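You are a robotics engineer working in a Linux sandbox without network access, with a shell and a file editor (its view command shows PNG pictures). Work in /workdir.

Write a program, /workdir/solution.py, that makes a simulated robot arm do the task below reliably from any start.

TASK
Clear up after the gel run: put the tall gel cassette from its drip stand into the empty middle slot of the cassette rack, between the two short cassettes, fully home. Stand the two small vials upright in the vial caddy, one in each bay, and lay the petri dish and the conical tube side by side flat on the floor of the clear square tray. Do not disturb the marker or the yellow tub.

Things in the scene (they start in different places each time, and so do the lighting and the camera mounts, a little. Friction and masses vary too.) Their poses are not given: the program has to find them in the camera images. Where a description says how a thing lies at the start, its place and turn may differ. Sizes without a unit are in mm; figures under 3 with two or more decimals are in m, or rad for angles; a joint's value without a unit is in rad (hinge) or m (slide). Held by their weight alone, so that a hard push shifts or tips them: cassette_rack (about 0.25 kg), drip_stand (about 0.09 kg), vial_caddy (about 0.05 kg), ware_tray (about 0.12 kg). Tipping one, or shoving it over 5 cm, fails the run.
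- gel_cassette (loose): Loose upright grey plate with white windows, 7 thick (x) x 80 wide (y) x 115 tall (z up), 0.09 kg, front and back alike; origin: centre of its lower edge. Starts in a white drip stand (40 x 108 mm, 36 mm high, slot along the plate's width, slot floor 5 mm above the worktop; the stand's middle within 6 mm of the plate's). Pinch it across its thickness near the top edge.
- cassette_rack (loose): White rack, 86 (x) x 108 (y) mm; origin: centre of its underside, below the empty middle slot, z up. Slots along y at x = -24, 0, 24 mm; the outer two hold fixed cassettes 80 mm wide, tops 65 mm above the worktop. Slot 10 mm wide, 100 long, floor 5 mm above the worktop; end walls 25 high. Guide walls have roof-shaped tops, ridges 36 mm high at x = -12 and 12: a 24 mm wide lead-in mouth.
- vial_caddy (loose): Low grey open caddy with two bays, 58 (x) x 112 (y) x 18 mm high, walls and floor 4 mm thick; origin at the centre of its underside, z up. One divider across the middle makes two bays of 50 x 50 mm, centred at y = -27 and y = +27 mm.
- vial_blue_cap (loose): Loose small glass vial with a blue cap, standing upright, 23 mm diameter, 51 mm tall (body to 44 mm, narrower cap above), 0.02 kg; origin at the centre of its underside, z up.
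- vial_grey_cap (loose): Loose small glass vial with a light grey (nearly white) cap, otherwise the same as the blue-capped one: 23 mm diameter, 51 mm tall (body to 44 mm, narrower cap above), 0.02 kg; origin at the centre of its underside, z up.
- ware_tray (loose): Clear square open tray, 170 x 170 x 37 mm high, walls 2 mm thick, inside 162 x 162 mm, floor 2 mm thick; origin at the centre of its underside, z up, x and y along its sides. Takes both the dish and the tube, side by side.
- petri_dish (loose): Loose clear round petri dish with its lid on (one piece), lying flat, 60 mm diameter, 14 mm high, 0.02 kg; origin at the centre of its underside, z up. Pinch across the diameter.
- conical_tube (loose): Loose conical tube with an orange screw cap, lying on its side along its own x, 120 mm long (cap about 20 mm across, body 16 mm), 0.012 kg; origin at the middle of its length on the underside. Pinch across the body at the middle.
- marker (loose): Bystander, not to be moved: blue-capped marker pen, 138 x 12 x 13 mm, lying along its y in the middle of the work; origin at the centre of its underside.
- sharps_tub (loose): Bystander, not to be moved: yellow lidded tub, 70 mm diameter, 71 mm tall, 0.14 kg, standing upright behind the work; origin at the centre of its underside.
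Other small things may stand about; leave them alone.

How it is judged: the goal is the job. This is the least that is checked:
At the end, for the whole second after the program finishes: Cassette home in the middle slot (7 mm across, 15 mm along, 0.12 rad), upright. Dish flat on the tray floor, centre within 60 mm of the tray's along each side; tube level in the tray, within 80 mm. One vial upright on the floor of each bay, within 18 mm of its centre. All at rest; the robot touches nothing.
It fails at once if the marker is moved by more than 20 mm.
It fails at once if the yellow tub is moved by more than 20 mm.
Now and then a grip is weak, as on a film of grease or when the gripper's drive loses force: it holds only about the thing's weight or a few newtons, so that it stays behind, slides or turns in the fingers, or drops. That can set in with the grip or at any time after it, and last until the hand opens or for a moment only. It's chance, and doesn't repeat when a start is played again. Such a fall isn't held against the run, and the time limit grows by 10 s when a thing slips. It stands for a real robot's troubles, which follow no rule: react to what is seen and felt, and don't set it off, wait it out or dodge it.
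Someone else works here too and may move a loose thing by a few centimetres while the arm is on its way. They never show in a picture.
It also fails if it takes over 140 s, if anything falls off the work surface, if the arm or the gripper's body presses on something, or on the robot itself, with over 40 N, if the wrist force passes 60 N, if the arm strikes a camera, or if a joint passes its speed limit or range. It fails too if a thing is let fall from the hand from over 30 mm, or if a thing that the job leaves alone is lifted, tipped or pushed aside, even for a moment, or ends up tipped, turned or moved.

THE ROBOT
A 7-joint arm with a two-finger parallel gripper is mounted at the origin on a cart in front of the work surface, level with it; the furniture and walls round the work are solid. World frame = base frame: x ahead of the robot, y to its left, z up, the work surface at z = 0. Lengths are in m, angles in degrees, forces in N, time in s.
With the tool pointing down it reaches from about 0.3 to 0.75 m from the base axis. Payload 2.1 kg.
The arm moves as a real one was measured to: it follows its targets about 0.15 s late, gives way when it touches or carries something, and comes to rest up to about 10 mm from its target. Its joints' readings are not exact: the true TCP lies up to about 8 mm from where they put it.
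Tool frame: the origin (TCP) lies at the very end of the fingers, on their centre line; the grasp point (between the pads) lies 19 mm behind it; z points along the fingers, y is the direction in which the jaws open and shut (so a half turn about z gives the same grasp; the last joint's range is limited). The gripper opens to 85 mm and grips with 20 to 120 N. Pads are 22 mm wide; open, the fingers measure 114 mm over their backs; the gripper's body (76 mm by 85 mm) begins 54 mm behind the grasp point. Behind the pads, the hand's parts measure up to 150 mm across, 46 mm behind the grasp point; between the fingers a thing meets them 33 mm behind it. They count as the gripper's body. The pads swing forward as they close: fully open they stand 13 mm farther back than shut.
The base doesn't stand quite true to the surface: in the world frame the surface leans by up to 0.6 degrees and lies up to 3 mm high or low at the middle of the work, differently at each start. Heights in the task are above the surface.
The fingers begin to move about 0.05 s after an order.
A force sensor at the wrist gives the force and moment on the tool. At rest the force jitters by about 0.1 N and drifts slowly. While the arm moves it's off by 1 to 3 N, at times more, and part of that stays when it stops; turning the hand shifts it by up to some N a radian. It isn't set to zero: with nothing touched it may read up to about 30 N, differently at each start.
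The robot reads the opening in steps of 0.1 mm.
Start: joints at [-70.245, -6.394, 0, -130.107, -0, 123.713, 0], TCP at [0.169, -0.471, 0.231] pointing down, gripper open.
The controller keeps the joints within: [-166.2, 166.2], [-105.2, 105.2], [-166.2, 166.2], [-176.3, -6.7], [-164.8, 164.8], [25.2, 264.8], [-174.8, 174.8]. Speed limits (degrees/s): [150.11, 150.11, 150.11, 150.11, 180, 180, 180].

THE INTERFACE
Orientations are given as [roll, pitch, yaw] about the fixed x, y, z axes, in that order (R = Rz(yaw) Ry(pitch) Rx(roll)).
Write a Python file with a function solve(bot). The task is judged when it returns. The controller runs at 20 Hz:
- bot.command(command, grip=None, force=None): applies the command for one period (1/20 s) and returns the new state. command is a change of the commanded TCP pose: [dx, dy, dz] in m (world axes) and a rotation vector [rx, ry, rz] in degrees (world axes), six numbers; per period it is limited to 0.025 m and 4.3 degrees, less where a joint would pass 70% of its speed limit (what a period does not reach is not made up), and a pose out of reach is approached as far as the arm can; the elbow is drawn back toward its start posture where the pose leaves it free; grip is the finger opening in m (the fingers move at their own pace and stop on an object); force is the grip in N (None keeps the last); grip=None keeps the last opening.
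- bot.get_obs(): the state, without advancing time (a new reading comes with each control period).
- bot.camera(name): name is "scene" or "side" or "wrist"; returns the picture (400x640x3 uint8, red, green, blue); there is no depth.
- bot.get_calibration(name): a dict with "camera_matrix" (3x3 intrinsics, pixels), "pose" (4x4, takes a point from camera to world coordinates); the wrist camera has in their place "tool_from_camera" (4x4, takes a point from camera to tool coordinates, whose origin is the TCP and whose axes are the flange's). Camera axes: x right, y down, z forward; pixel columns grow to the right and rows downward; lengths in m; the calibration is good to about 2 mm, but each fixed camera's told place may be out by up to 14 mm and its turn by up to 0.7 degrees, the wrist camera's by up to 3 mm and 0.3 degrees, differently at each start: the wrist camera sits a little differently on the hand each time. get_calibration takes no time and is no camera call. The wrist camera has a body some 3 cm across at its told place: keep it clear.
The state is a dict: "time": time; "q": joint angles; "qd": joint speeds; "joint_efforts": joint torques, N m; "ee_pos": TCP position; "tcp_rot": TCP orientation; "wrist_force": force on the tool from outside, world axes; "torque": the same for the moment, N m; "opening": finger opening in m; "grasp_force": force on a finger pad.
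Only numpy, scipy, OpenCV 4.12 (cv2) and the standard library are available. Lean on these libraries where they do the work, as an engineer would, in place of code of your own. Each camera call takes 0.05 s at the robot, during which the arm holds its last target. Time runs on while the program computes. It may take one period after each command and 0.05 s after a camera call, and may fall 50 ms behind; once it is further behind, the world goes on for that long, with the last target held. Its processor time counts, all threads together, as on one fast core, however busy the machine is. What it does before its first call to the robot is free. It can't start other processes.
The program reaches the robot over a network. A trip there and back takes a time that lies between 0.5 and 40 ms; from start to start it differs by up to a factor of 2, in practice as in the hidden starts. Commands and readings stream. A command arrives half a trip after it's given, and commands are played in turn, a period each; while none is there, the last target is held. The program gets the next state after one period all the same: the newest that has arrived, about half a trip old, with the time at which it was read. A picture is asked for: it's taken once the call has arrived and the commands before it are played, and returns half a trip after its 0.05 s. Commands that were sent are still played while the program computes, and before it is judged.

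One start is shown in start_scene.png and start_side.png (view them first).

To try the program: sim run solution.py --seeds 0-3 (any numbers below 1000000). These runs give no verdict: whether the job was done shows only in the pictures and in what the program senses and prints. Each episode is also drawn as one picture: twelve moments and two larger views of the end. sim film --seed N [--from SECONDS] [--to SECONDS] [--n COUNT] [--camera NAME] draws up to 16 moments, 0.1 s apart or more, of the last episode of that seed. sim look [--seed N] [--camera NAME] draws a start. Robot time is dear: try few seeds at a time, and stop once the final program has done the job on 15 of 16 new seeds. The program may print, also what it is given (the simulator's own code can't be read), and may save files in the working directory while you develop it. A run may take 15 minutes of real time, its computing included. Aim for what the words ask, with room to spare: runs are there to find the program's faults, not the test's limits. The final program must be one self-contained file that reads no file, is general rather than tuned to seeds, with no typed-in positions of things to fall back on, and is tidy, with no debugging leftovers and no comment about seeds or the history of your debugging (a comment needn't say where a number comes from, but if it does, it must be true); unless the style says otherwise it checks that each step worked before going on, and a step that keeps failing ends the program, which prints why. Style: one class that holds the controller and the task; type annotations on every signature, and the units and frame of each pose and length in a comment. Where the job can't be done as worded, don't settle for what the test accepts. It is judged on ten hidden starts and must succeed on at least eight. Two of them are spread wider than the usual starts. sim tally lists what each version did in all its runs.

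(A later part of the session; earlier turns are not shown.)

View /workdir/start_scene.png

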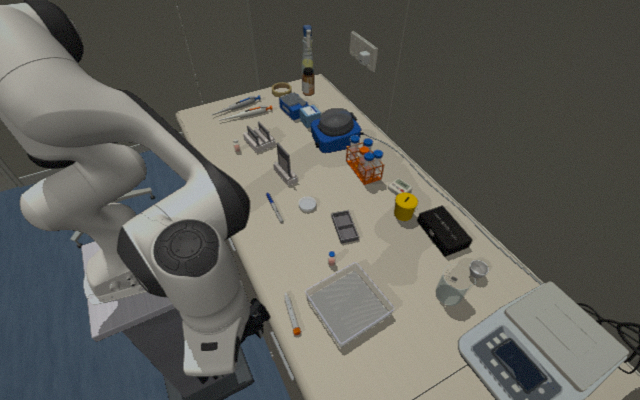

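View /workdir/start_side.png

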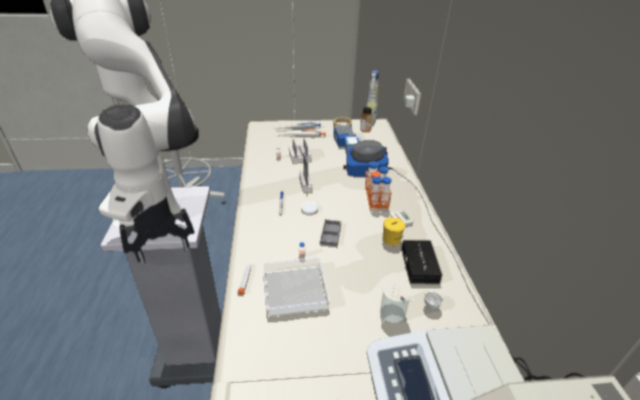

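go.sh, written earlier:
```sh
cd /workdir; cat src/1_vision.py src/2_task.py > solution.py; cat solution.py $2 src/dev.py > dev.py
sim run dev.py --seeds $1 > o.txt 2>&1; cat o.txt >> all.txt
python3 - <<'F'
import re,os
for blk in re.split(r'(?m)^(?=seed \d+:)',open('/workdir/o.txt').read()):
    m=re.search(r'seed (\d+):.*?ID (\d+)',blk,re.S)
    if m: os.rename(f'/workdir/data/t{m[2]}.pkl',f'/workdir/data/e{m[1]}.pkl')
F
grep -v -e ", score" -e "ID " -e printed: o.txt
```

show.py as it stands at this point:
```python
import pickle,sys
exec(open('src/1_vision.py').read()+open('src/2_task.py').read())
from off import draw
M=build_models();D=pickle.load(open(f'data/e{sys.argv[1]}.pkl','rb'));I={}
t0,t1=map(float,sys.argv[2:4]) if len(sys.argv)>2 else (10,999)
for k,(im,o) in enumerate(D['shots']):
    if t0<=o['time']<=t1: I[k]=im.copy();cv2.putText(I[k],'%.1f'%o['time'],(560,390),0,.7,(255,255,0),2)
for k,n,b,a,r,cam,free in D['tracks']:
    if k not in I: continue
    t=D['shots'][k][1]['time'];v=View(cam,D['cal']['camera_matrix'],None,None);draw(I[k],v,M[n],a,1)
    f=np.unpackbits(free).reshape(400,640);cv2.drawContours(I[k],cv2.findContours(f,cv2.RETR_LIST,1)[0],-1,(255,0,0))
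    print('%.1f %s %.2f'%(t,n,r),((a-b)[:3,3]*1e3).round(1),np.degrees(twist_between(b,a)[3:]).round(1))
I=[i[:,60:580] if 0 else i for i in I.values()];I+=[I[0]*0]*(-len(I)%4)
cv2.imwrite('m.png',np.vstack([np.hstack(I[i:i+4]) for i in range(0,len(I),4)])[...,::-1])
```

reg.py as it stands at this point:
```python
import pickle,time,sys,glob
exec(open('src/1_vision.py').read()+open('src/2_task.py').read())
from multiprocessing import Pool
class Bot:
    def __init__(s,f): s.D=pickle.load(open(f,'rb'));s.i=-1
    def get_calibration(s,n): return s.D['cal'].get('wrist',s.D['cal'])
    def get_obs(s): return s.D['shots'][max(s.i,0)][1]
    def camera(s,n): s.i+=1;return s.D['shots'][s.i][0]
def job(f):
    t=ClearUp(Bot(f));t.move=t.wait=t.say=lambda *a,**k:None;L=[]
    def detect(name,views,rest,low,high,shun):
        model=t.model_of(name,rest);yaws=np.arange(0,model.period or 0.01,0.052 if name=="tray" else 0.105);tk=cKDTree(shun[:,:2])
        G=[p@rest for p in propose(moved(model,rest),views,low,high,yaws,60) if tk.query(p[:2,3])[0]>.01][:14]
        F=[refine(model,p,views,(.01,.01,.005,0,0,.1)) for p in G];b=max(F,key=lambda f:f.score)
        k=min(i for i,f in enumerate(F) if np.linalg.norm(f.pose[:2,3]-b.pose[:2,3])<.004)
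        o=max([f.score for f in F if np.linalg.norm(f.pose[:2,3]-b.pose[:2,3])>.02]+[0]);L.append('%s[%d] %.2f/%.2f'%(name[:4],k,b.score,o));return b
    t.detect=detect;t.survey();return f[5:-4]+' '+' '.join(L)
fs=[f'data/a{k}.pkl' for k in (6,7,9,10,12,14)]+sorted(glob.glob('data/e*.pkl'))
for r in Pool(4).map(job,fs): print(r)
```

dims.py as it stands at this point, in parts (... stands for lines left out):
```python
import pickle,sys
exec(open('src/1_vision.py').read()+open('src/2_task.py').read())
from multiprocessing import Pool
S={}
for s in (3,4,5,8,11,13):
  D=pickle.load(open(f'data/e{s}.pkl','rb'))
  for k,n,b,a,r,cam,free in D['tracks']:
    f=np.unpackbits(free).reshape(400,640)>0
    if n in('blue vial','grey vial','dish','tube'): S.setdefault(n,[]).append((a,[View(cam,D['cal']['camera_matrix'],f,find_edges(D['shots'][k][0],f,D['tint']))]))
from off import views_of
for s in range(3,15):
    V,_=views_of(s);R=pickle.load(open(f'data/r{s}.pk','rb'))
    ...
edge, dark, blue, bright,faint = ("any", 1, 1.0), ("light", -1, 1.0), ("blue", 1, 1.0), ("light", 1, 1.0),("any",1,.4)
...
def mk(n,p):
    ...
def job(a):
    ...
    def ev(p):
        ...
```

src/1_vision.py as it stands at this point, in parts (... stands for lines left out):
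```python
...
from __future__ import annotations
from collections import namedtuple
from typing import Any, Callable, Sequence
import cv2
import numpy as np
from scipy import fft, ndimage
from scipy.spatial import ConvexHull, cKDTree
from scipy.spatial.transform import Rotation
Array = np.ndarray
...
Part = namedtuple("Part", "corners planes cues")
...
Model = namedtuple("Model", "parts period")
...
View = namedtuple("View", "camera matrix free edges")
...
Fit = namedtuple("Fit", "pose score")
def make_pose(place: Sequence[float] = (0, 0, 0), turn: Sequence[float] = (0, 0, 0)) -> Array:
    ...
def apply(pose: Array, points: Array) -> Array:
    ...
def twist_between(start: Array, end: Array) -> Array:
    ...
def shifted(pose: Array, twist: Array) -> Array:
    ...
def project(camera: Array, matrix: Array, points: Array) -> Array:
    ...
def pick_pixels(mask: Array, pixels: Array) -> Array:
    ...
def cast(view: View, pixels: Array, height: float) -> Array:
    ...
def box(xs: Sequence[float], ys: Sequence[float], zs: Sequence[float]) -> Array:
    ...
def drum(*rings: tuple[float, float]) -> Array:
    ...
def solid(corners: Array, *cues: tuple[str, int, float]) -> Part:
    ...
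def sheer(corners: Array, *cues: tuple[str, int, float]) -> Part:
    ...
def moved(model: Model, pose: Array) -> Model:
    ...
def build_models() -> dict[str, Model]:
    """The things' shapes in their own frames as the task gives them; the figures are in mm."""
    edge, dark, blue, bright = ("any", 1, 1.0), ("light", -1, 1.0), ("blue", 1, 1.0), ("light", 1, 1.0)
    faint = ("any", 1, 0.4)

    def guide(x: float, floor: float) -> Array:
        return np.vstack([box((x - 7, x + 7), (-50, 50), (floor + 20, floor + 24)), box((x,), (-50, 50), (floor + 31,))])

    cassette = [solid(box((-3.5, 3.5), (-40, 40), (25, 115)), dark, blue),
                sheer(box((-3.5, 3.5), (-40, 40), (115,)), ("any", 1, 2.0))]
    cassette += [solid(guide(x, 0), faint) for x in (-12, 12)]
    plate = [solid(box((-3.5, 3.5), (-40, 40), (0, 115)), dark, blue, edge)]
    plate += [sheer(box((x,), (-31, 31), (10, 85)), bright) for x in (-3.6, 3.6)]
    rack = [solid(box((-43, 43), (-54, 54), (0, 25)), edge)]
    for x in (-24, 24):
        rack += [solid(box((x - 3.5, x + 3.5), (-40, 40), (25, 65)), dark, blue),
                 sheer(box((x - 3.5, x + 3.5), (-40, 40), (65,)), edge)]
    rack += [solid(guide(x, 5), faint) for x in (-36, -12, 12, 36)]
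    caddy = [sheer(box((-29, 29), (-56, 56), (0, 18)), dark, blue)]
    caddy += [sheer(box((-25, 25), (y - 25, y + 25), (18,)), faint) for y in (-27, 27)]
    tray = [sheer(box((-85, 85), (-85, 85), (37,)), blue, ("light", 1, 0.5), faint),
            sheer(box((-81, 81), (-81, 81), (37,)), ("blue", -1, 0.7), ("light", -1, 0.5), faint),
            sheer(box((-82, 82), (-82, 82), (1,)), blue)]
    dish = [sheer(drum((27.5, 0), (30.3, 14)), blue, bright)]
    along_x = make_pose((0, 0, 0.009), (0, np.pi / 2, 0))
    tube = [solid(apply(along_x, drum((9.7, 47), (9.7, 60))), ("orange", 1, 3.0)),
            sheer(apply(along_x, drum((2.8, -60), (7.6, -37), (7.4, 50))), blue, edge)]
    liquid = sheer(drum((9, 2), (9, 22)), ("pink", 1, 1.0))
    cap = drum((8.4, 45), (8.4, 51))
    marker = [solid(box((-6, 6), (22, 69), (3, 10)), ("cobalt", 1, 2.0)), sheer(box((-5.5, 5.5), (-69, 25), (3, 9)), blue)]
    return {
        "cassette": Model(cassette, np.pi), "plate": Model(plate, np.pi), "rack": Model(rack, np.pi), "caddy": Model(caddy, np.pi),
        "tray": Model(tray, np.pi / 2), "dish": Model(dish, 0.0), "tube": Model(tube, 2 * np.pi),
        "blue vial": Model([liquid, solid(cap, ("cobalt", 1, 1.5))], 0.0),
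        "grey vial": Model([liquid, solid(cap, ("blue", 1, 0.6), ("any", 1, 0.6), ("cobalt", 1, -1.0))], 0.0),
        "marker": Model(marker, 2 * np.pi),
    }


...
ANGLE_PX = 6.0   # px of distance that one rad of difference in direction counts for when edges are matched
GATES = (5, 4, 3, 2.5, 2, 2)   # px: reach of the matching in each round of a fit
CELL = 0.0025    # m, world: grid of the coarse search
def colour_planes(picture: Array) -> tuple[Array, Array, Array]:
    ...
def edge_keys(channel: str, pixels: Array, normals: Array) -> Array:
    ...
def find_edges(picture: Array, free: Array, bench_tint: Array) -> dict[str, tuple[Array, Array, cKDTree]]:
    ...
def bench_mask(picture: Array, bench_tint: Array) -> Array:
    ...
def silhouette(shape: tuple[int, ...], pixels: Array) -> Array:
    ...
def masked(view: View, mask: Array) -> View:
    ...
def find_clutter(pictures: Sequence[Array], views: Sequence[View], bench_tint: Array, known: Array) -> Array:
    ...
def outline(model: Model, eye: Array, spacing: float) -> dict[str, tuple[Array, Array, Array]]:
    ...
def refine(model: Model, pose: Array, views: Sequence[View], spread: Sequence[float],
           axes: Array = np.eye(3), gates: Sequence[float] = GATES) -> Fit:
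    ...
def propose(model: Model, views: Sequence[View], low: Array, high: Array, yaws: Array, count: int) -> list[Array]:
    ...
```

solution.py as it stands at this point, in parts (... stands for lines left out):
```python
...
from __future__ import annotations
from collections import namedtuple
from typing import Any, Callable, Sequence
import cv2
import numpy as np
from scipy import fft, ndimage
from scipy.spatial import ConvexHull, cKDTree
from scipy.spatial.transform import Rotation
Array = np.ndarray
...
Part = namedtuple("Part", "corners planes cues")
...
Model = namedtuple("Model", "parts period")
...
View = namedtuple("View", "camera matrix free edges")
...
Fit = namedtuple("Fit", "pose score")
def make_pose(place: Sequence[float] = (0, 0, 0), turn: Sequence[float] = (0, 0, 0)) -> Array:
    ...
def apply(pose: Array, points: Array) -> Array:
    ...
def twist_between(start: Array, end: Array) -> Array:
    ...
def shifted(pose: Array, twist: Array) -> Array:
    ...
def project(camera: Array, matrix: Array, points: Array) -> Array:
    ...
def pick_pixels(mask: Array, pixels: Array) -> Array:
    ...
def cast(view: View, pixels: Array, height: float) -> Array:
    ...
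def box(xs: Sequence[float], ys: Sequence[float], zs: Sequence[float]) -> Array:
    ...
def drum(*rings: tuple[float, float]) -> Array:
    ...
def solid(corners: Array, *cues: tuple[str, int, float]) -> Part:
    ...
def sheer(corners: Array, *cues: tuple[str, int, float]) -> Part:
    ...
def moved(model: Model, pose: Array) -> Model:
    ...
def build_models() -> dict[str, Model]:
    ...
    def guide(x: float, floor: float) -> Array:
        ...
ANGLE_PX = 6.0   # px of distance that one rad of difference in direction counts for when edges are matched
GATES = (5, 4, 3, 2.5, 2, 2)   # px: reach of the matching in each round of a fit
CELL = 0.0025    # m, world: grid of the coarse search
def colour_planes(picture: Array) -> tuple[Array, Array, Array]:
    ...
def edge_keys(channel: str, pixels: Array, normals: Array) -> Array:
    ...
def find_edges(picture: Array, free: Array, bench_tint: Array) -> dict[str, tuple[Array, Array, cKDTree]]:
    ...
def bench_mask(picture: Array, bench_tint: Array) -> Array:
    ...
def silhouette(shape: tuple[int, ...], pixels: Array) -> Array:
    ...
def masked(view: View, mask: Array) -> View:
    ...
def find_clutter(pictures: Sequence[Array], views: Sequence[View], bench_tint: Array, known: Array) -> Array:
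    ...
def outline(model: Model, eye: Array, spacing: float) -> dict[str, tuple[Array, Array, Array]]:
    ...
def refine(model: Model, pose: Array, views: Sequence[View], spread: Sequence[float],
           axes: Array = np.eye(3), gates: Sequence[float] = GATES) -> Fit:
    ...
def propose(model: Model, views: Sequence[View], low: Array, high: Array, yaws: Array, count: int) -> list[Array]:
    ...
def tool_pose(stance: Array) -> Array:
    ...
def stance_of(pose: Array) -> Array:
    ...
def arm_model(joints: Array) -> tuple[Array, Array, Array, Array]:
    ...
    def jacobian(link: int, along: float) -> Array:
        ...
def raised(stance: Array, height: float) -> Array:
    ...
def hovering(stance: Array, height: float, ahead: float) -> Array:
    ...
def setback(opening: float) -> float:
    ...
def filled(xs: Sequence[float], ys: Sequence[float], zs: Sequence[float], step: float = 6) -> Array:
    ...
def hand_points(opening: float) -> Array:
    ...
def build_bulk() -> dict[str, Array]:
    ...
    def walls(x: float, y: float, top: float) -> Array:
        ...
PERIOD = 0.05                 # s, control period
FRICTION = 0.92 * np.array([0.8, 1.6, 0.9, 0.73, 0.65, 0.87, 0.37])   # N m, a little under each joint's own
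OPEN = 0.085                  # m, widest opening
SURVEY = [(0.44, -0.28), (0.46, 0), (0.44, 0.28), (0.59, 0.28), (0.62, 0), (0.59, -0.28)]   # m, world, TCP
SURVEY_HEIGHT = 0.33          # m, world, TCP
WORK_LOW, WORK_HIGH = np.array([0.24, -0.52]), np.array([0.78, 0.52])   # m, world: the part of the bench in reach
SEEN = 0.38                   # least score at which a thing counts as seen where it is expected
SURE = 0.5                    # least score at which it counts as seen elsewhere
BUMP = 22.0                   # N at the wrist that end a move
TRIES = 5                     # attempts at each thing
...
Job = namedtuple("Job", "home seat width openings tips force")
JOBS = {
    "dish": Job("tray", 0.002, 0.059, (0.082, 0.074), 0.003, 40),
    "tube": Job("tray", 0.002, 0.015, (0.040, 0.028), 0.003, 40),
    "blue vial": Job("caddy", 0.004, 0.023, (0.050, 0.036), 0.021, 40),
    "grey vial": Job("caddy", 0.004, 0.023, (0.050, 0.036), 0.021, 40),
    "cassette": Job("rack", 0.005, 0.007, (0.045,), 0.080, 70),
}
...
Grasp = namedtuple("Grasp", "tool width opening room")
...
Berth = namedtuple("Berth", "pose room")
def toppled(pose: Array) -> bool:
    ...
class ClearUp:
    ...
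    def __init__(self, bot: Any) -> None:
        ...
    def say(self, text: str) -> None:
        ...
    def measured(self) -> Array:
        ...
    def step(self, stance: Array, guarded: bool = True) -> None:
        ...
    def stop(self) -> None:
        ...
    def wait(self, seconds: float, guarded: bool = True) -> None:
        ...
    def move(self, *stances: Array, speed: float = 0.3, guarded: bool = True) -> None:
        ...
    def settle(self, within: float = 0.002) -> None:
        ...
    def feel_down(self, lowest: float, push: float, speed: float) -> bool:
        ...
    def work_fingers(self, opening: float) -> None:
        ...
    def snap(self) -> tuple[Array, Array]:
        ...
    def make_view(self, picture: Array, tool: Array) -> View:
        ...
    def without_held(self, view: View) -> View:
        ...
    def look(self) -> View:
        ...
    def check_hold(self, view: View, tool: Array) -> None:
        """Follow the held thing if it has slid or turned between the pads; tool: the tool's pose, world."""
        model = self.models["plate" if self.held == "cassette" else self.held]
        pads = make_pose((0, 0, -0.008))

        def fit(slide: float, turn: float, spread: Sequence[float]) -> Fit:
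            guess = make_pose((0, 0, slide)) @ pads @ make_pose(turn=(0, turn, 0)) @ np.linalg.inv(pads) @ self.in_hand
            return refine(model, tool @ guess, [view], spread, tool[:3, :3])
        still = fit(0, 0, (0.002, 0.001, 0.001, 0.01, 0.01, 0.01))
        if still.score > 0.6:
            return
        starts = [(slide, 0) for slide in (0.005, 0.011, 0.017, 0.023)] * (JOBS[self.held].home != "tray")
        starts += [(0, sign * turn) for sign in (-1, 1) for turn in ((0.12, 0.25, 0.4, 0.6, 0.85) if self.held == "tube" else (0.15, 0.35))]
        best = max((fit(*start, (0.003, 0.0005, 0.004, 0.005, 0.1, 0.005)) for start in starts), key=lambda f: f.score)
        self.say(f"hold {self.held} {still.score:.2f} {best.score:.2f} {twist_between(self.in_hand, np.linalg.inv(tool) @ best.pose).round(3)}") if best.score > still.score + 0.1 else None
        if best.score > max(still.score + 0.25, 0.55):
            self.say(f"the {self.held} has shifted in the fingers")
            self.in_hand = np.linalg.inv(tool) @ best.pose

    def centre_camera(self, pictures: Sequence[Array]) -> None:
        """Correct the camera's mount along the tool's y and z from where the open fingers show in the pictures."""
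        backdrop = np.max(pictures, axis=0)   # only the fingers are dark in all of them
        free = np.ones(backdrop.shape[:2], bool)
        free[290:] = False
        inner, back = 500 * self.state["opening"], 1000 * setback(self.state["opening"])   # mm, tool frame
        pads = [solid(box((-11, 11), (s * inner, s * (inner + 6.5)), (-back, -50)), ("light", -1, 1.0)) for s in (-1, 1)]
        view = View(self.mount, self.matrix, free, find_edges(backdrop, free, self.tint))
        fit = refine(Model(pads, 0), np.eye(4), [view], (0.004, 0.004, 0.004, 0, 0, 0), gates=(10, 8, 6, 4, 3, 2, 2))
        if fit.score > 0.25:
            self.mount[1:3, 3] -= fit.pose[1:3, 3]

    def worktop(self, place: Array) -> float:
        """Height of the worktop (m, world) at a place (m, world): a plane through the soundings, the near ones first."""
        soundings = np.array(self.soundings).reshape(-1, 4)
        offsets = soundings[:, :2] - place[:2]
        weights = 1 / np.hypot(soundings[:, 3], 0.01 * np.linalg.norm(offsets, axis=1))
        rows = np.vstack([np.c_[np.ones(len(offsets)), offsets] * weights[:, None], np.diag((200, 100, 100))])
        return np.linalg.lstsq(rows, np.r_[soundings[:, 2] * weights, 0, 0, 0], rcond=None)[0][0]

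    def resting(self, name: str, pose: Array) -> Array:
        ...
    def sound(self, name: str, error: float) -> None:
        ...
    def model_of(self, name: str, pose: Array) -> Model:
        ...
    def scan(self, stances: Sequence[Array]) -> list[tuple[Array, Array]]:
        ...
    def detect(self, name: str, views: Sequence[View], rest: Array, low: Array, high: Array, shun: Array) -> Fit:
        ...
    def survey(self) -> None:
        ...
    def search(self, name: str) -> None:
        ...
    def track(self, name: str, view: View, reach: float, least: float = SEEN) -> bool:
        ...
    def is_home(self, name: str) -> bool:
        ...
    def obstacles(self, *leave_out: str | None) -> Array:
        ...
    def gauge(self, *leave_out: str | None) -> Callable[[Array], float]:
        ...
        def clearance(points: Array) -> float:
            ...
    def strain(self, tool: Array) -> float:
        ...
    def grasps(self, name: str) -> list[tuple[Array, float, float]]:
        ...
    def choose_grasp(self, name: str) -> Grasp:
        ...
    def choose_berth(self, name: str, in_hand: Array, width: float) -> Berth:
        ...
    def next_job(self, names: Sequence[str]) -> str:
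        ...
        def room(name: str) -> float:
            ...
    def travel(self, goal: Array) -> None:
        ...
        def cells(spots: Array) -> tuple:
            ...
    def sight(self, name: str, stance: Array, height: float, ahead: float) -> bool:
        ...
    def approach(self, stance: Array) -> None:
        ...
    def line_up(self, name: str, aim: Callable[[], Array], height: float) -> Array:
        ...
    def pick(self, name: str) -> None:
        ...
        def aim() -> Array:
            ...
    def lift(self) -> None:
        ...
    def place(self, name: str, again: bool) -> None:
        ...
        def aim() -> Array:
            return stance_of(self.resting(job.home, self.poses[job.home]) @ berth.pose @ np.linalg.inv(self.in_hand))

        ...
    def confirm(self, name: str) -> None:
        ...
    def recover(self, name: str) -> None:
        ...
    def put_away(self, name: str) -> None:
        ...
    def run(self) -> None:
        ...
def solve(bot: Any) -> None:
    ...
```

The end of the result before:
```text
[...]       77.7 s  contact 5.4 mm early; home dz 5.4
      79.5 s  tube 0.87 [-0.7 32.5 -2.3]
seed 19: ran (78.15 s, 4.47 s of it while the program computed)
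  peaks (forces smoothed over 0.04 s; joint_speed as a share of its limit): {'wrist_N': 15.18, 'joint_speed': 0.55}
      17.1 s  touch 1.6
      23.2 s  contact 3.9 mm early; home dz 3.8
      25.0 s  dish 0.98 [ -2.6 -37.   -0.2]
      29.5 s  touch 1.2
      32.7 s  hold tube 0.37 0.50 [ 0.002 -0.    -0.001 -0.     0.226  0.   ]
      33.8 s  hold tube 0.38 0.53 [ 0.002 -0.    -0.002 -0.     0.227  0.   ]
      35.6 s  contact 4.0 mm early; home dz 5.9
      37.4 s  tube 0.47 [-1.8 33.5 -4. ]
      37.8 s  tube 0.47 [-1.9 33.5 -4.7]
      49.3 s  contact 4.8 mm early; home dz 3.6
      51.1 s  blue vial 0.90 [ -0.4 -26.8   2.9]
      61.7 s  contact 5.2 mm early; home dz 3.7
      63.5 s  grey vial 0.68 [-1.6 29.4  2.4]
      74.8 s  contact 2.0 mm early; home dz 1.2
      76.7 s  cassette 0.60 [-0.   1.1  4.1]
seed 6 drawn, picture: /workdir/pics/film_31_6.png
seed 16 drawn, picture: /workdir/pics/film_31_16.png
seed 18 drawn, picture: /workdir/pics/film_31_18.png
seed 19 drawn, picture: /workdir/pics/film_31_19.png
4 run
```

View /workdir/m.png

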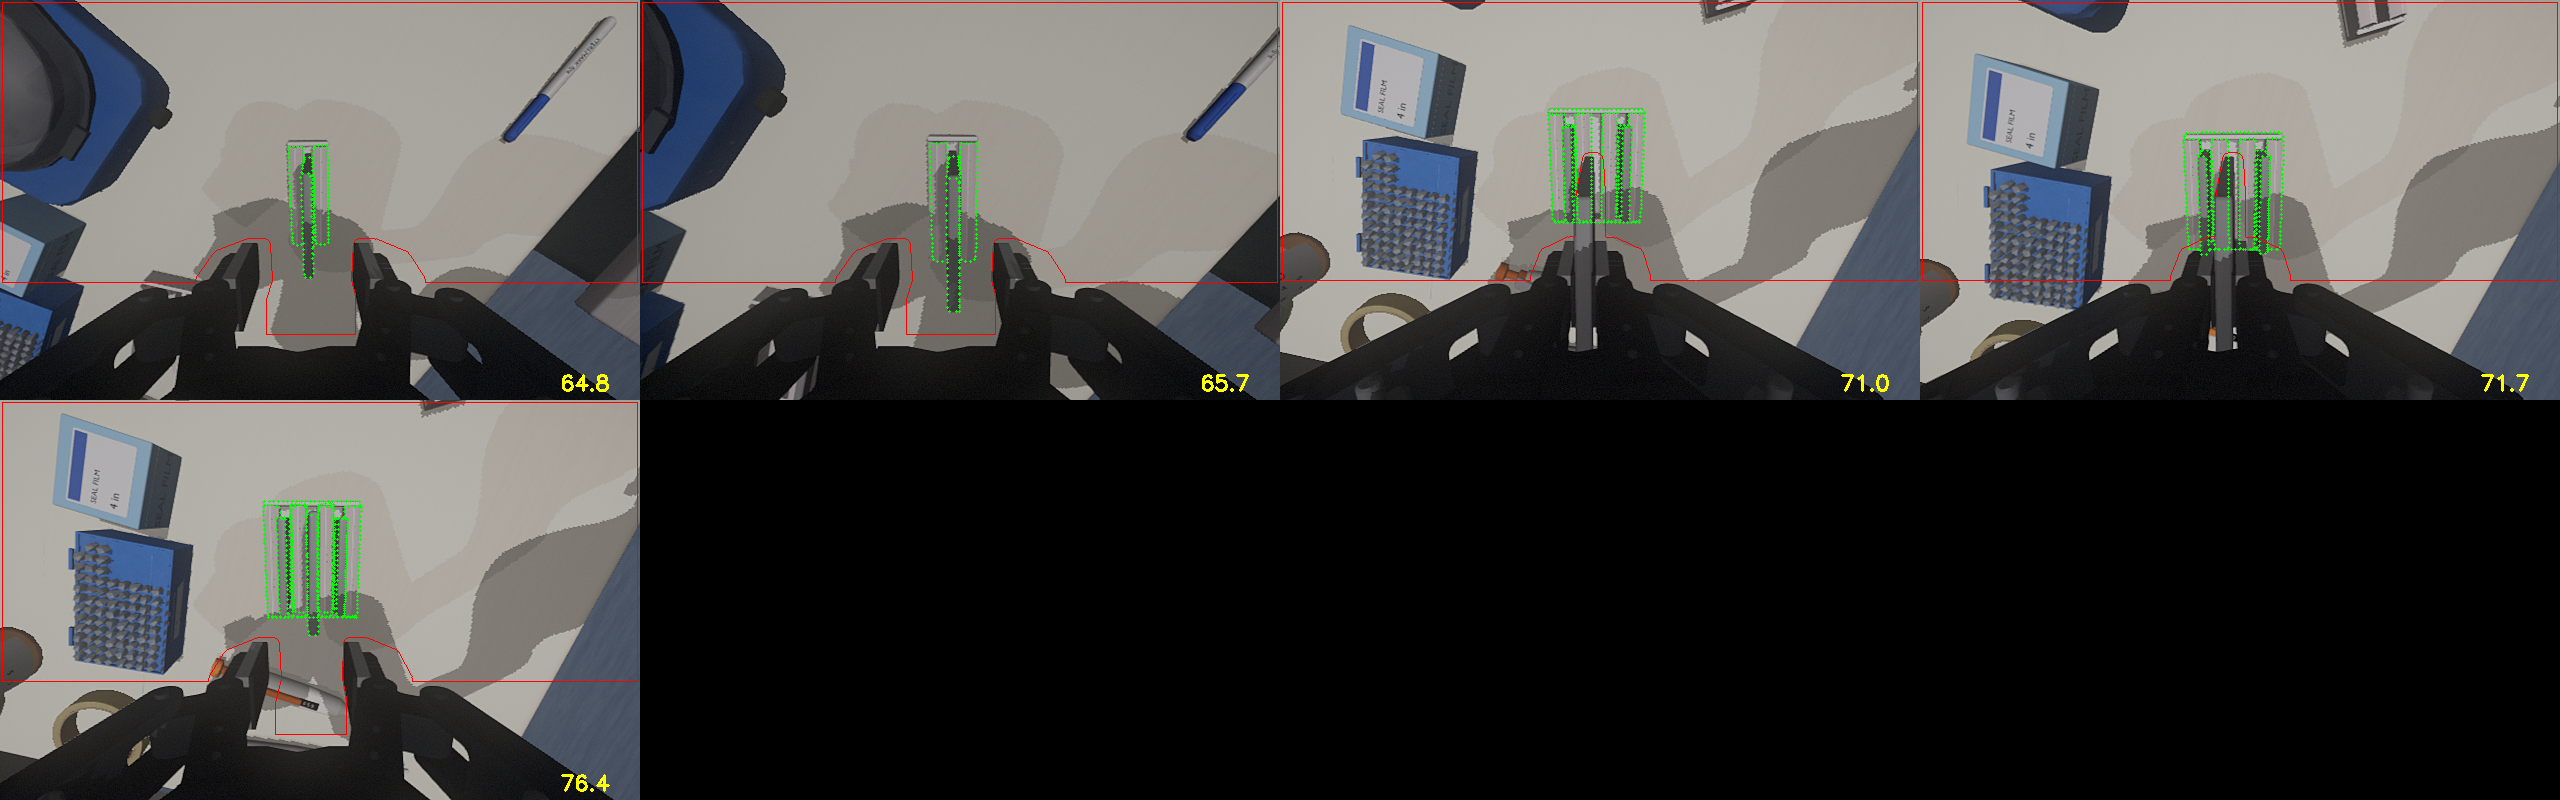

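```bash
cd /workdir; python3 show.py 18 19 29; cp m.png m2.png; python3 show.py 19 26 38; python3 - <<'E'
import cv2,numpy as np,pickle,glob
cv2.imwrite('m.png',np.vstack([cv2.imread('m2.png'),cv2.imread('m.png')]))
exec(open('src/1_vision.py').read()+open('src/2_task.py').read())
for f in sorted(glob.glob('data/e*.pkl')):
    D=pickle.load(open(f,'rb'));b=np.max([s[0] for s in D['shots'][:6]],0).mean(2)
    row=b[280:290].mean(0);lo=(np.median(row[250:370])+row.min())/2;l=311-np.argmax(row[311::-1]<lo);r=311+np.argmax(row[311:]<lo)
    u=project(D['mount'],D['cal']['camera_matrix'],np.array([[7,42.7,-13],[7,-42.7,-13]])/1e3)
    print(f,l,r,(l+r)/2,u[:,0].round(1),u[:,0].mean().round(1),((D['mount']-D['cal']['tool_from_camera'])[:3,3]*1e3).round(1))
E
```

View /workdir/m.png

```text
20.1 tray 0.49 [-3.6  5.6  1.9] [0.  0.  0.7]
21.1 tray 0.35 [0. 0. 0.] [0. 0. 0.]
22.4 tray 0.71 [-2.2  1.6  4.5] [ 0.   0.  -0.8]
23.5 tray 0.45 [0.2 0.1 0. ] [ 0.   0.  -0.2]
28.4 tray 0.60 [ 1.3  0.2 -0.1] [0.  0.  0.6]
28.4 dish 0.85 [ 1.  -3.9  3.6] [0. 0. 0.]
26.6 tube 0.93 [1.2 4.3 1.9] [0.  0.  0.4]
26.6 rack 0.16 [0. 0. 0.] [0. 0. 0.]
26.6 marker 0.63 [ 0.4  0.2 -1.4] [0.  0.  0.2]
27.6 tube 0.82 [-0.6  0.1  1.3] [ 0.  0. -0.]
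32.7 tray 0.65 [ 0.9 -2.9  2.3] [ 0.  0. -0.]
32.7 dish 0.95 [ 1.1 -1.  -2.5] [0. 0. 0.]
33.8 tray 0.46 [-1.3  1.6  1.2] [0.  0.  0.3]
37.4 tray 0.55 [ 0.1 -0.2 -3.3] [ 0.   0.  -0.1]
37.4 tube 0.47 [ 0.2 -1.9 -0.6] [ 0.   0.  -1.1]
37.8 tray 0.56 [-0.1  0.2  1.5] [ 0.   0.  -0.1]
37.8 tube 0.47 [-0.  -0.1 -0.7] [0. 0. 0.]
data/e11.pkl 220 405 312.5 [220.8 405. ] 312.9 [-0.  1.  0.]
data/e13.pkl 220 408 314.0 [222.1 406.3] 314.2 [-0.   1.6 -0. ]
data/e15.pkl 210 400 305.0 [219.1 403.3] 311.2 [-0.   0.2  0. ]
data/e16.pkl 215 404 309.5 [215.5 404. ] 309.7 [ 0.  -0.5  3.5]
data/e17.pkl 215 405 310.0 [217.9 402.1] 310.0 [ 0.  -0.4 -0. ]
data/e18.pkl 217 407 312.0 [217.  406.7] 311.9 [0.  0.5 4.4]
data/e19.pkl 214 401 307.5 [214.3 401.3] 307.8 [-0.  -1.3  2.2]
data/e3.pkl 217 405 311.0 [219.  403.2] 311.1 [-0.   0.1  0. ]
data/e4.pkl 219 403 311.0 [218.8 403.1] 310.9 [0.  0.1 0. ]
data/e5.pkl 219 406 312.5 [220.1 404.3] 312.2 [-0.   0.7  0. ]
data/e6.pkl 218 408 313.0 [217.8 407.8] 312.8 [-0.   0.9  4.6]
data/e8.pkl 215 402 308.5 [216.7 400.9] 308.8 [-0.  -0.9  0. ]
```

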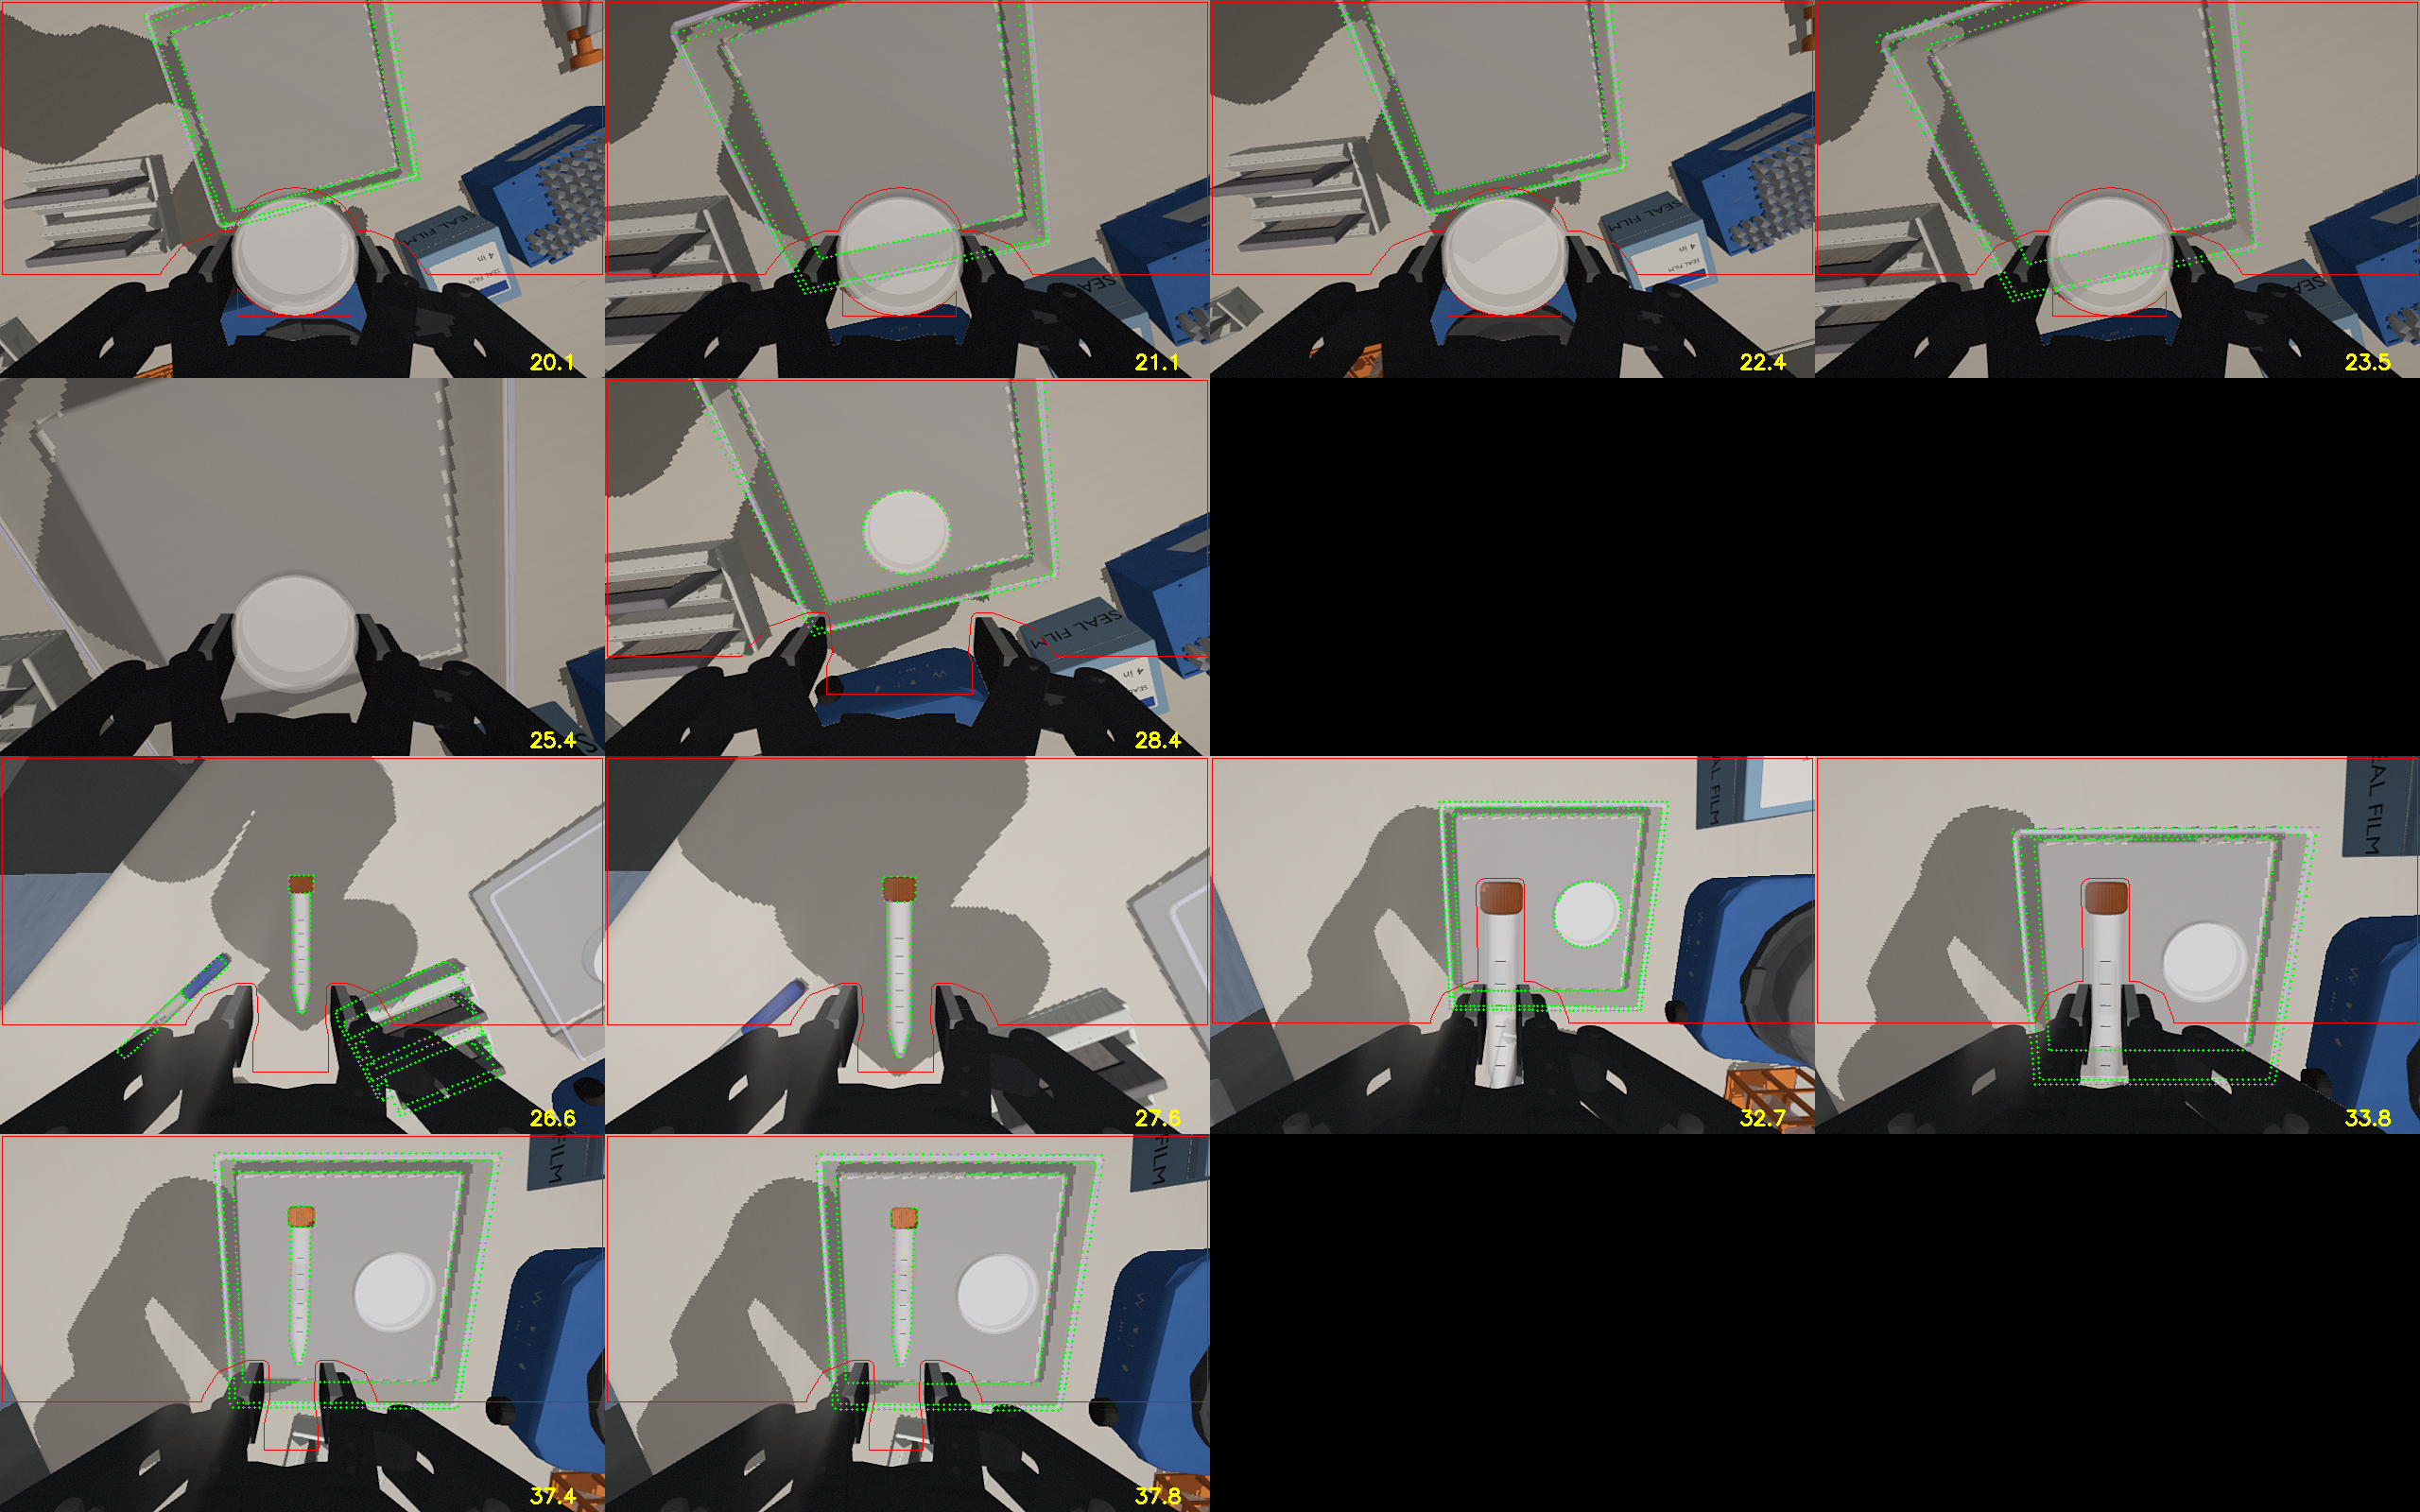

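```bash
cd /workdir; cat > dims.py <<'E'
import pickle,sys
exec(open('src/1_vision.py').read()+open('src/2_task.py').read())
from multiprocessing import Pool
S={}
for s in (6,16,18,19,17,15):
  D=pickle.load(open(f'data/e{s}.pkl','rb'))
  for k,n,b,a,r,cam,free in D['tracks']:
    f=np.unpackbits(free).reshape(400,640)>0
    if n in('tray','caddy','tube') and r>.34: S.setdefault(n,[]).append((a,[View(cam,D['cal']['camera_matrix'],f,find_edges(D['shots'][k][0],f,D['tint']))]))
edge, dark, blue, bright,faint = ("any", 1, 1.0), ("light", -1, 1.0), ("blue", 1, 1.0), ("light", 1, 1.0),("any",1,.4)
ax=make_pose((0, 0, 0.009), (0, np.pi / 2, 0))
def mk(n,p):
    sq=lambda h,z:box((-h,h),(-h,h),(z,))
    if n=='tray': return Model([sheer(sq(p[0],p[3]),blue,("light",1,.5),faint),sheer(sq(p[1],p[3]),("blue",-1,.7),("light",-1,.5),faint),sheer(sq(p[2],1),blue)],1)
    if n=='caddy': return Model([sheer(box((-p[0],p[0]),(-56,56),(0,p[1])),dark,blue)]+[sheer(box((-p[2],p[2]),(y-p[2],y+p[2]),(p[1],)),faint) for y in(-27,27)],1)
    return Model([solid(apply(ax,drum((p[0],p[1]),(p[0],60))),("orange",1,3.)),sheer(apply(ax,drum((p[2],-60),(p[3],p[4]),(p[5],50))),blue,edge)],6.3)
def job(a):
    n,p=a;p=np.array(p,float)
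    def ev(p):
        m=mk(n,p);return np.array([refine(m,a,V,(.01,.01,.004,0,0,.1),gates=(8,5,4,3,2,2)).score for a,V in S[n]])
    b=b0=ev(p).mean()
    for st in (1,1,.5,.5,.25):
        for i in range(len(p)):
            for d in(st,-st):
                q=p.copy();q[i]+=d;e=ev(q).mean()
                if e>b+.001: p,b=q,e;break
    return n,p,b0,b,np.sort(ev(p))[:6].round(2)
for r in Pool(4).map(job,[('tray',(85,81,82,37)),('tray',(83.5,81,82,37)),('caddy',(29,18,25)),('tube',(9.7,47,2.8,7.6,-37,7.4))]): print(r)
E
OMP_NUM_THREADS=1 python3 dims.py
```

```text
('tray', array([84. , 81. , 79.5, 38.5]), np.float64(0.5847724057283215), np.float64(0.7698121185251621), array([0.41, 0.44, 0.55, 0.56, 0.62, 0.62]))
('tray', array([86.  , 83.  , 80.5 , 36.75]), np.float64(0.6120797718775471), np.float64(0.7880390993802587), array([0.45, 0.57, 0.57, 0.57, 0.6 , 0.63]))
('caddy', array([29. , 18.5, 25.5]), np.float64(0.8755453987794649), np.float64(0.880409629703767), array([0.64, 0.67, 0.71, 0.71, 0.72, 0.73]))
('tube', array([  9.45,  47.5 ,   2.55,   7.6 , -38.  ,   7.4 ]), np.float64(0.7828410613343957), np.float64(0.8073086080365407), array([0.49, 0.5 , 0.51, 0.68, 0.7 , 0.78]))
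```

```bash
cd /workdir; python3 - <<'E'
s=open('src/1_vision.py').read()
def rep(a,b):
    global s
    assert a in s,a
    s=s.replace(a,b)
rep("box((-85, 85), (-85, 85), (37,))","box((-84.7, 84.7), (-84.7, 84.7), (37.5,))");rep("box((-81, 81), (-81, 81), (37,))","box((-81.7, 81.7), (-81.7, 81.7), (37.5,))");rep("box((-82, 82), (-82, 82), (1,))","box((-79.7, 79.7), (-79.7, 79.7), (1,))")
rep("drum((9.7, 47), (9.7, 60))","drum((9.5, 47.5), (9.5, 60))");rep("drum((2.8, -60), (7.6, -37), (7.4, 50))), blue, edge","drum((2.6, -60), (7.6, -38), (7.4, 50))), (\"blue\", 1, 0.6), edge")
open('src/1_vision.py','w').write(s)
s=open('src/2_task.py').read()
a=s.index("        backdrop = np.max");b=s.index("    def worktop(")
s=s[:a]+'''        corner = np.array([[0.007, 0, -setback(self.state["opening"])]])   # between the tips' far corners, m, tool frame
        column, row = project(self.mount, self.matrix, corner)[0].astype(int)
        backdrop = np.max(pictures, axis=0).mean(axis=2)   # only the fingers are dark in all the pictures
        line = backdrop[row - 5:row + 5].mean(axis=0)
        dark = line < (np.median(line[column - 60:column + 60]) + line.min()) / 2
        left, right = column - np.argmax(dark[column::-1]), column + np.argmax(dark[column:])
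        if right - left > 100:
            depth = self.matrix[0, 0] * self.state["opening"] / (right - left)
            ray = np.r_[(((left + right) / 2, row) - self.matrix[:2, 2]) / self.matrix[0, 0], 1]
            told = apply(np.linalg.inv(self.mount), corner[0])
            shift = self.mount[:3, :3] @ (told - ray * depth)
            self.mount[1:3, 3] += np.clip(shift[1:], -0.005, 0.005)

'''+s[b:]
rep("stance_of(self.resting(job.home, self.poses[job.home]) @ berth.pose","stance_of(self.poses[job.home] @ berth.pose")
rep("(0.15, 0.35))]","(0.3, 0.55))]")
rep('''        if best.score > max(still.score + 0.25, 0.55):
            self.say(f"the {self.held} has shifted in the fingers")
            self.in_hand = np.linalg.inv(tool) @ best.pose
''','''        pose, points = np.linalg.inv(tool) @ best.pose, self.bulk[self.held]
        shift = np.linalg.norm(apply(pose, points) - apply(self.in_hand, points), axis=1).max()
        if best.score > max(still.score + 0.25, 0.55) and shift > 0.007:
            self.say(f"the {self.held} has shifted by {shift * 1000:.0f} mm in the fingers")
            self.in_hand = pose
''')
open('src/2_task.py','w').write(s)
E
cat > src/drop.py <<'E'

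# test harness: lets go of chosen things in mid-carry, once each
JOBS = {k: JOBS[k] for k in ("blue vial", "cassette", "grey vial")}
JOBS_ALL = dict(JOBS); JOBS["dish"] = Job("tray", 0.002, 0.059, (0.082, 0.074), 0.003, 40)
_step = ClearUp.step
def step(self, stance, guarded=True):
    d = self.__dict__.setdefault('dropped', {})
    if self.held and d.get(self.held, 0) >= 0:
        d[self.held] = d.get(self.held, 0) + 1
        if d[self.held] == 34:
            d[self.held] = -1; self.say(f'TEST drop at z {self.stance[2]:.3f}'); self.grip = self.held_width + 0.004; self.n = 5
    if getattr(self, 'n', 0):
        self.n -= 1
        if not self.n: self.grip = 0.0
    _step(self, stance, guarded)
ClearUp.step = step
def run(self):
    self.survey()
    for n in ("blue vial", "cassette"):
        try: self.put_away(n)
        except RuntimeError as e: self.say(str(e))
ClearUp.run = run
E
python3 - <<'E'
src=open('reg.py').read();exec(src[:src.index('def job')])
for f in sorted(glob.glob('data/e*.pkl')):
    t=ClearUp(Bot(f));m=t.mount.copy();t.centre_camera([s[0] for s in t.bot.D['shots'][:6]]);print(f,((t.mount-m)[:3,3]*1e3).round(1))
E
bash go.sh 20-22 src/drop.py
```

```text
data/e11.pkl [0.  1.  1.9]
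data/e13.pkl [0.  1.7 4. ]
data/e15.pkl [ 0.  -2.5  4.6]
data/e16.pkl [ 0.  -0.5  4. ]
data/e17.pkl [ 0.  -0.3  4.6]
data/e18.pkl [0.  0.6 4.6]
data/e19.pkl [ 0.  -1.5  2.6]
data/e3.pkl [0.  0.4 4. ]
data/e4.pkl [0.  0.1 0.5]
data/e5.pkl [0.  0.8 2.6]
data/e6.pkl [0.  1.  4.6]
data/e8.pkl [ 0.  -0.8  3.3]
seed 20: ran (135.72 s, 9.64 s of it while the program computed)
  peaks (forces smoothed over 0.04 s; joint_speed as a share of its limit): {'wrist_N': 28.28, 'joint_speed': 0.6}; upsets: ['cassette_rack was moved 26 mm at 12.1 s']
      18.3 s  TEST drop at z 0.123
      18.7 s  the blue vial slipped out of the fingers
      22.4 s  search [np.float64(0.25), np.float64(0.74)] [[-0.004, 0.985, -0.171, 0.494], [-0.016, -0.171, -0.985, 0.032], [-1.0, -0.001, 0.017, 0.009]]
      28.3 s  the fingers did not find the worktop beside the blue vial
      33.0 s  search [np.float64(0.21), np.float64(0.7)] [[-0.02, 0.985, -0.173, 0.494], [0.002, -0.173, -0.985, 0.032], [-1.0, -0.02, 0.001, 0.01]]
      39.5 s  touch 7.9
      43.7 s  hold blue vial 0.00 0.60 [-0.002 -0.     0.012  0.     0.007 -0.   ]
      43.7 s  the blue vial has shifted by 12 mm in the fingers
      45.1 s  the caddy is not to be seen from close by
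      50.9 s  search [np.float64(0.71)] [[-0.98, -0.201, 0.0, 0.632], [0.201, -0.98, 0.0, -0.343], [0.0, 0.0, 1.0, 0.004]]
      53.8 s  the caddy is not to be seen from close by
      59.6 s  search [np.float64(0.69)] [[-0.979, -0.206, 0.0, 0.631], [0.206, -0.979, 0.0, -0.346], [0.0, 0.0, 1.0, 0.001]]
      62.4 s  the caddy is not to be seen from close by
      62.4 s  5 attempts at the blue vial have failed
      68.3 s  search [np.float64(0.65)] [[1.0, 0.004, 0.0, 0.594], [-0.004, 1.0, 0.0, -0.134], [0.0, 0.0, 1.0, 0.002]]
      70.2 s  the rack is not to be seen from close by
      75.2 s  search [np.float64(0.4)] [[1.0, -0.001, 0.0, 0.592], [0.001, 1.0, 0.0, -0.141], [0.0, 0.0, 1.0, 0.005]]
      83.8 s  search [np.float64(0.71)] [[1.0, -0.002, 0.0, 0.593], [0.002, 1.0, 0.0, -0.145], [0.0, 0.0, 1.0, 0.007]]
      86.2 s  the rack is not to be seen from close by
      91.1 s  search [np.float64(0.27)] [[1.0, -0.003, 0.0, 0.592], [0.003, 1.0, 0.0, -0.141], [0.0, 0.0, 1.0, 0.005]]
      99.8 s  search [np.float64(0.72)] [[1.0, -0.003, 0.0, 0.593], [0.003, 1.0, 0.0, -0.145], [0.0, 0.0, 1.0, 0.007]]
     102.2 s  the rack is not to be seen from close by
     107.1 s  search [np.float64(0.28)] [[1.0, -0.004, 0.0, 0.592], [0.004, 1.0, 0.0, -0.141], [0.0, 0.0, 1.0, 0.006]]
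     115.8 s  search [np.float64(0.73)] [[1.0, -0.004, 0.0, 0.593], [0.004, 1.0, 0.0, -0.145], [0.0, 0.0, 1.0, 0.007]]
     118.2 s  the rack is not to be seen from close by
     123.1 s  search [np.float64(0.27)] [[1.0, 0.005, 0.0, 0.592], [-0.005, 1.0, 0.0, -0.141], [0.0, 0.0, 1.0, 0.006]]
     131.8 s  search [np.float64(0.72)] [[1.0, -0.003, 0.0, 0.593], [0.003, 1.0, 0.0, -0.145], [0.0, 0.0, 1.0, 0.007]]
     134.2 s  the rack is not to be seen from close by
     134.2 s  5 attempts at the cassette have failed
seed 21: ran (116.82 s, 9.29 s of it while the program computed)
  peaks (forces smoothed over 0.04 s; joint_speed as a share of its limit): {'wrist_N': 15.45, 'joint_speed': 0.7}
      17.4 s  TEST drop at z 0.176
      17.8 s  the blue vial slipped out of the fingers
      21.6 s  search [np.float64(0.23), np.float64(0.71)] [[-0.011, 0.999, -0.047, 0.513], [-0.036, -0.048, -0.998, -0.191], [-0.999, -0.01, 0.037, 0.014]]
      27.9 s  touch 1.1
      35.3 s  contact 0.6 mm early; home dz 3.2
      37.1 s  blue vial 0.38 [-0.  27.   0.7]
      37.1 s  the blue vial is not seen in its place
      40.7 s  search [np.float64(0.9), np.float64(0.22)] [[1.0, 0.002, 0.0, 0.621], [-0.002, 1.0, 0.0, 0.278], [0.0, 0.0, 1.0, 0.011]]
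      48.0 s  TEST drop at z 0.186
      48.3 s  the cassette slipped out of the fingers
      53.2 s  search [np.float64(0.48), np.float64(0.81)] [[0.011, 0.349, -0.937, 0.549], [-0.049, -0.936, -0.35, 0.024], [-0.999, 0.05, 0.007, 0.005]]
      59.4 s  touch 3.8
      60.1 s  the fingers closed to 75 mm on the cassette
      64.3 s  search [np.float64(0.39), np.float64(0.49)] [[0.06, -0.356, 0.933, 0.441], [0.03, 0.935, 0.354, -0.019], [-0.998, 0.007, 0.067, 0.009]]
      73.5 s  search [np.float64(0.4), np.float64(0.63)] [[0.009, 0.344, -0.939, 0.551], [-0.046, -0.938, -0.344, 0.019], [-0.999, 0.047, 0.007, 0.005]]
      80.9 s  touch 5.2
      81.6 s  the fingers closed to 74 mm on the cassette
      85.9 s  search [np.float64(0.41), np.float64(0.47)] [[-0.014, 0.346, -0.938, 0.55], [-0.004, -0.938, -0.346, 0.016], [-1.0, -0.002, 0.015, 0.0]]
      95.0 s  search [np.float64(0.4), np.float64(0.68)] [[-0.001, 0.348, -0.937, 0.553], [-0.031, -0.937, -0.348, 0.018], [-1.0, 0.029, 0.012, 0.004]]
     102.6 s  touch 5.2
     103.3 s  the fingers closed to 75 mm on the cassette
     107.6 s  search [np.float64(0.41), np.float64(0.54)] [[0.049, 0.354, -0.934, 0.552], [0.016, -0.935, -0.354, 0.02], [-0.999, 0.002, -0.051, 0.016]]
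     114.1 s  touch 3.2
     115.4 s  the fingers closed to 0 mm on the cassette
     115.4 s  5 attempts at the cassette have failed
seed 22: stopped at 89.83 s: the force at the wrist passed 60 N (89.83 s, 7.83 s of it while the program computed)
  peaks (forces smoothed over 0.04 s; joint_speed as a share of its limit): {'wrist_N': 61.96, 'joint_speed': 0.66}
      17.5 s  TEST drop at z 0.122
      17.8 s  the blue vial slipped out of the fingers
      21.5 s  search [np.float64(0.18), np.float64(0.57)] [[0.031, 0.519, 0.854, 0.715], [-0.026, 0.855, -0.518, -0.301], [-0.999, -0.006, 0.04, 0.006]]
      29.1 s  the fingers did not find the worktop beside the blue vial
      33.6 s  search [np.float64(0.0), np.float64(0.0)] [[1.0, 0.0, 0.0, 0.484], [0.0, 1.0, 0.0, -0.214], [0.0, 0.0, 1.0, 0.004]]
      42.1 s  search [np.float64(0.23), np.float64(0.2)] [[1.0, 0.001, 0.0, 0.626], [-0.001, 1.0, 0.0, 0.547], [0.0, 0.0, 1.0, 0.003]]
      42.1 s  the blue vial is nowhere to be seen
      46.5 s  search [np.float64(0.0), np.float64(0.0)] [[1.0, 0.0, 0.0, 0.484], [0.0, 1.0, 0.0, -0.401], [0.0, 0.0, 1.0, 0.004]]
      55.1 s  search [np.float64(0.18), np.float64(0.31)] [[0.115, 0.197, -0.974, 0.416], [0.033, -0.98, -0.194, 0.044], [-0.993, -0.01, -0.119, 0.014]]
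      55.1 s  the blue vial is nowhere to be seen
      59.4 s  search [np.float64(0.0), np.float64(0.0)] [[1.0, 0.0, 0.0, 0.484], [0.0, 1.0, 0.0, -0.269], [0.0, 0.0, 1.0, 0.004]]
      68.0 s  search [np.float64(0.17), np.float64(0.32)] [[0.126, 0.193, -0.973, 0.416], [0.029, -0.981, -0.19, 0.043], [-0.992, -0.005, -0.129, 0.014]]
      68.0 s  the blue vial is nowhere to be seen
      68.0 s  5 attempts at the blue vial have failed
      71.9 s  the cassette is not where it was
      76.5 s  search [np.float64(0.24), np.float64(0.25)] [[-0.037, -0.973, 0.229, 0.468], [-0.063, 0.231, 0.971, 0.132], [-0.997, 0.022, -0.07, 0.003]]
      85.9 s  search [np.float64(0.43), np.float64(0.43)] [[-0.012, -0.994, -0.112, 0.479], [-0.04, -0.111, 0.993, 0.373], [-0.999, 0.016, -0.038, 0.004]]
      89.6 s  the hand bumped into something
seed 20 drawn, picture: /workdir/pics/film_34_20.png
seed 21 drawn, picture: /workdir/pics/film_34_21.png
seed 22 drawn, picture: /workdir/pics/film_34_22.png
3 run
```

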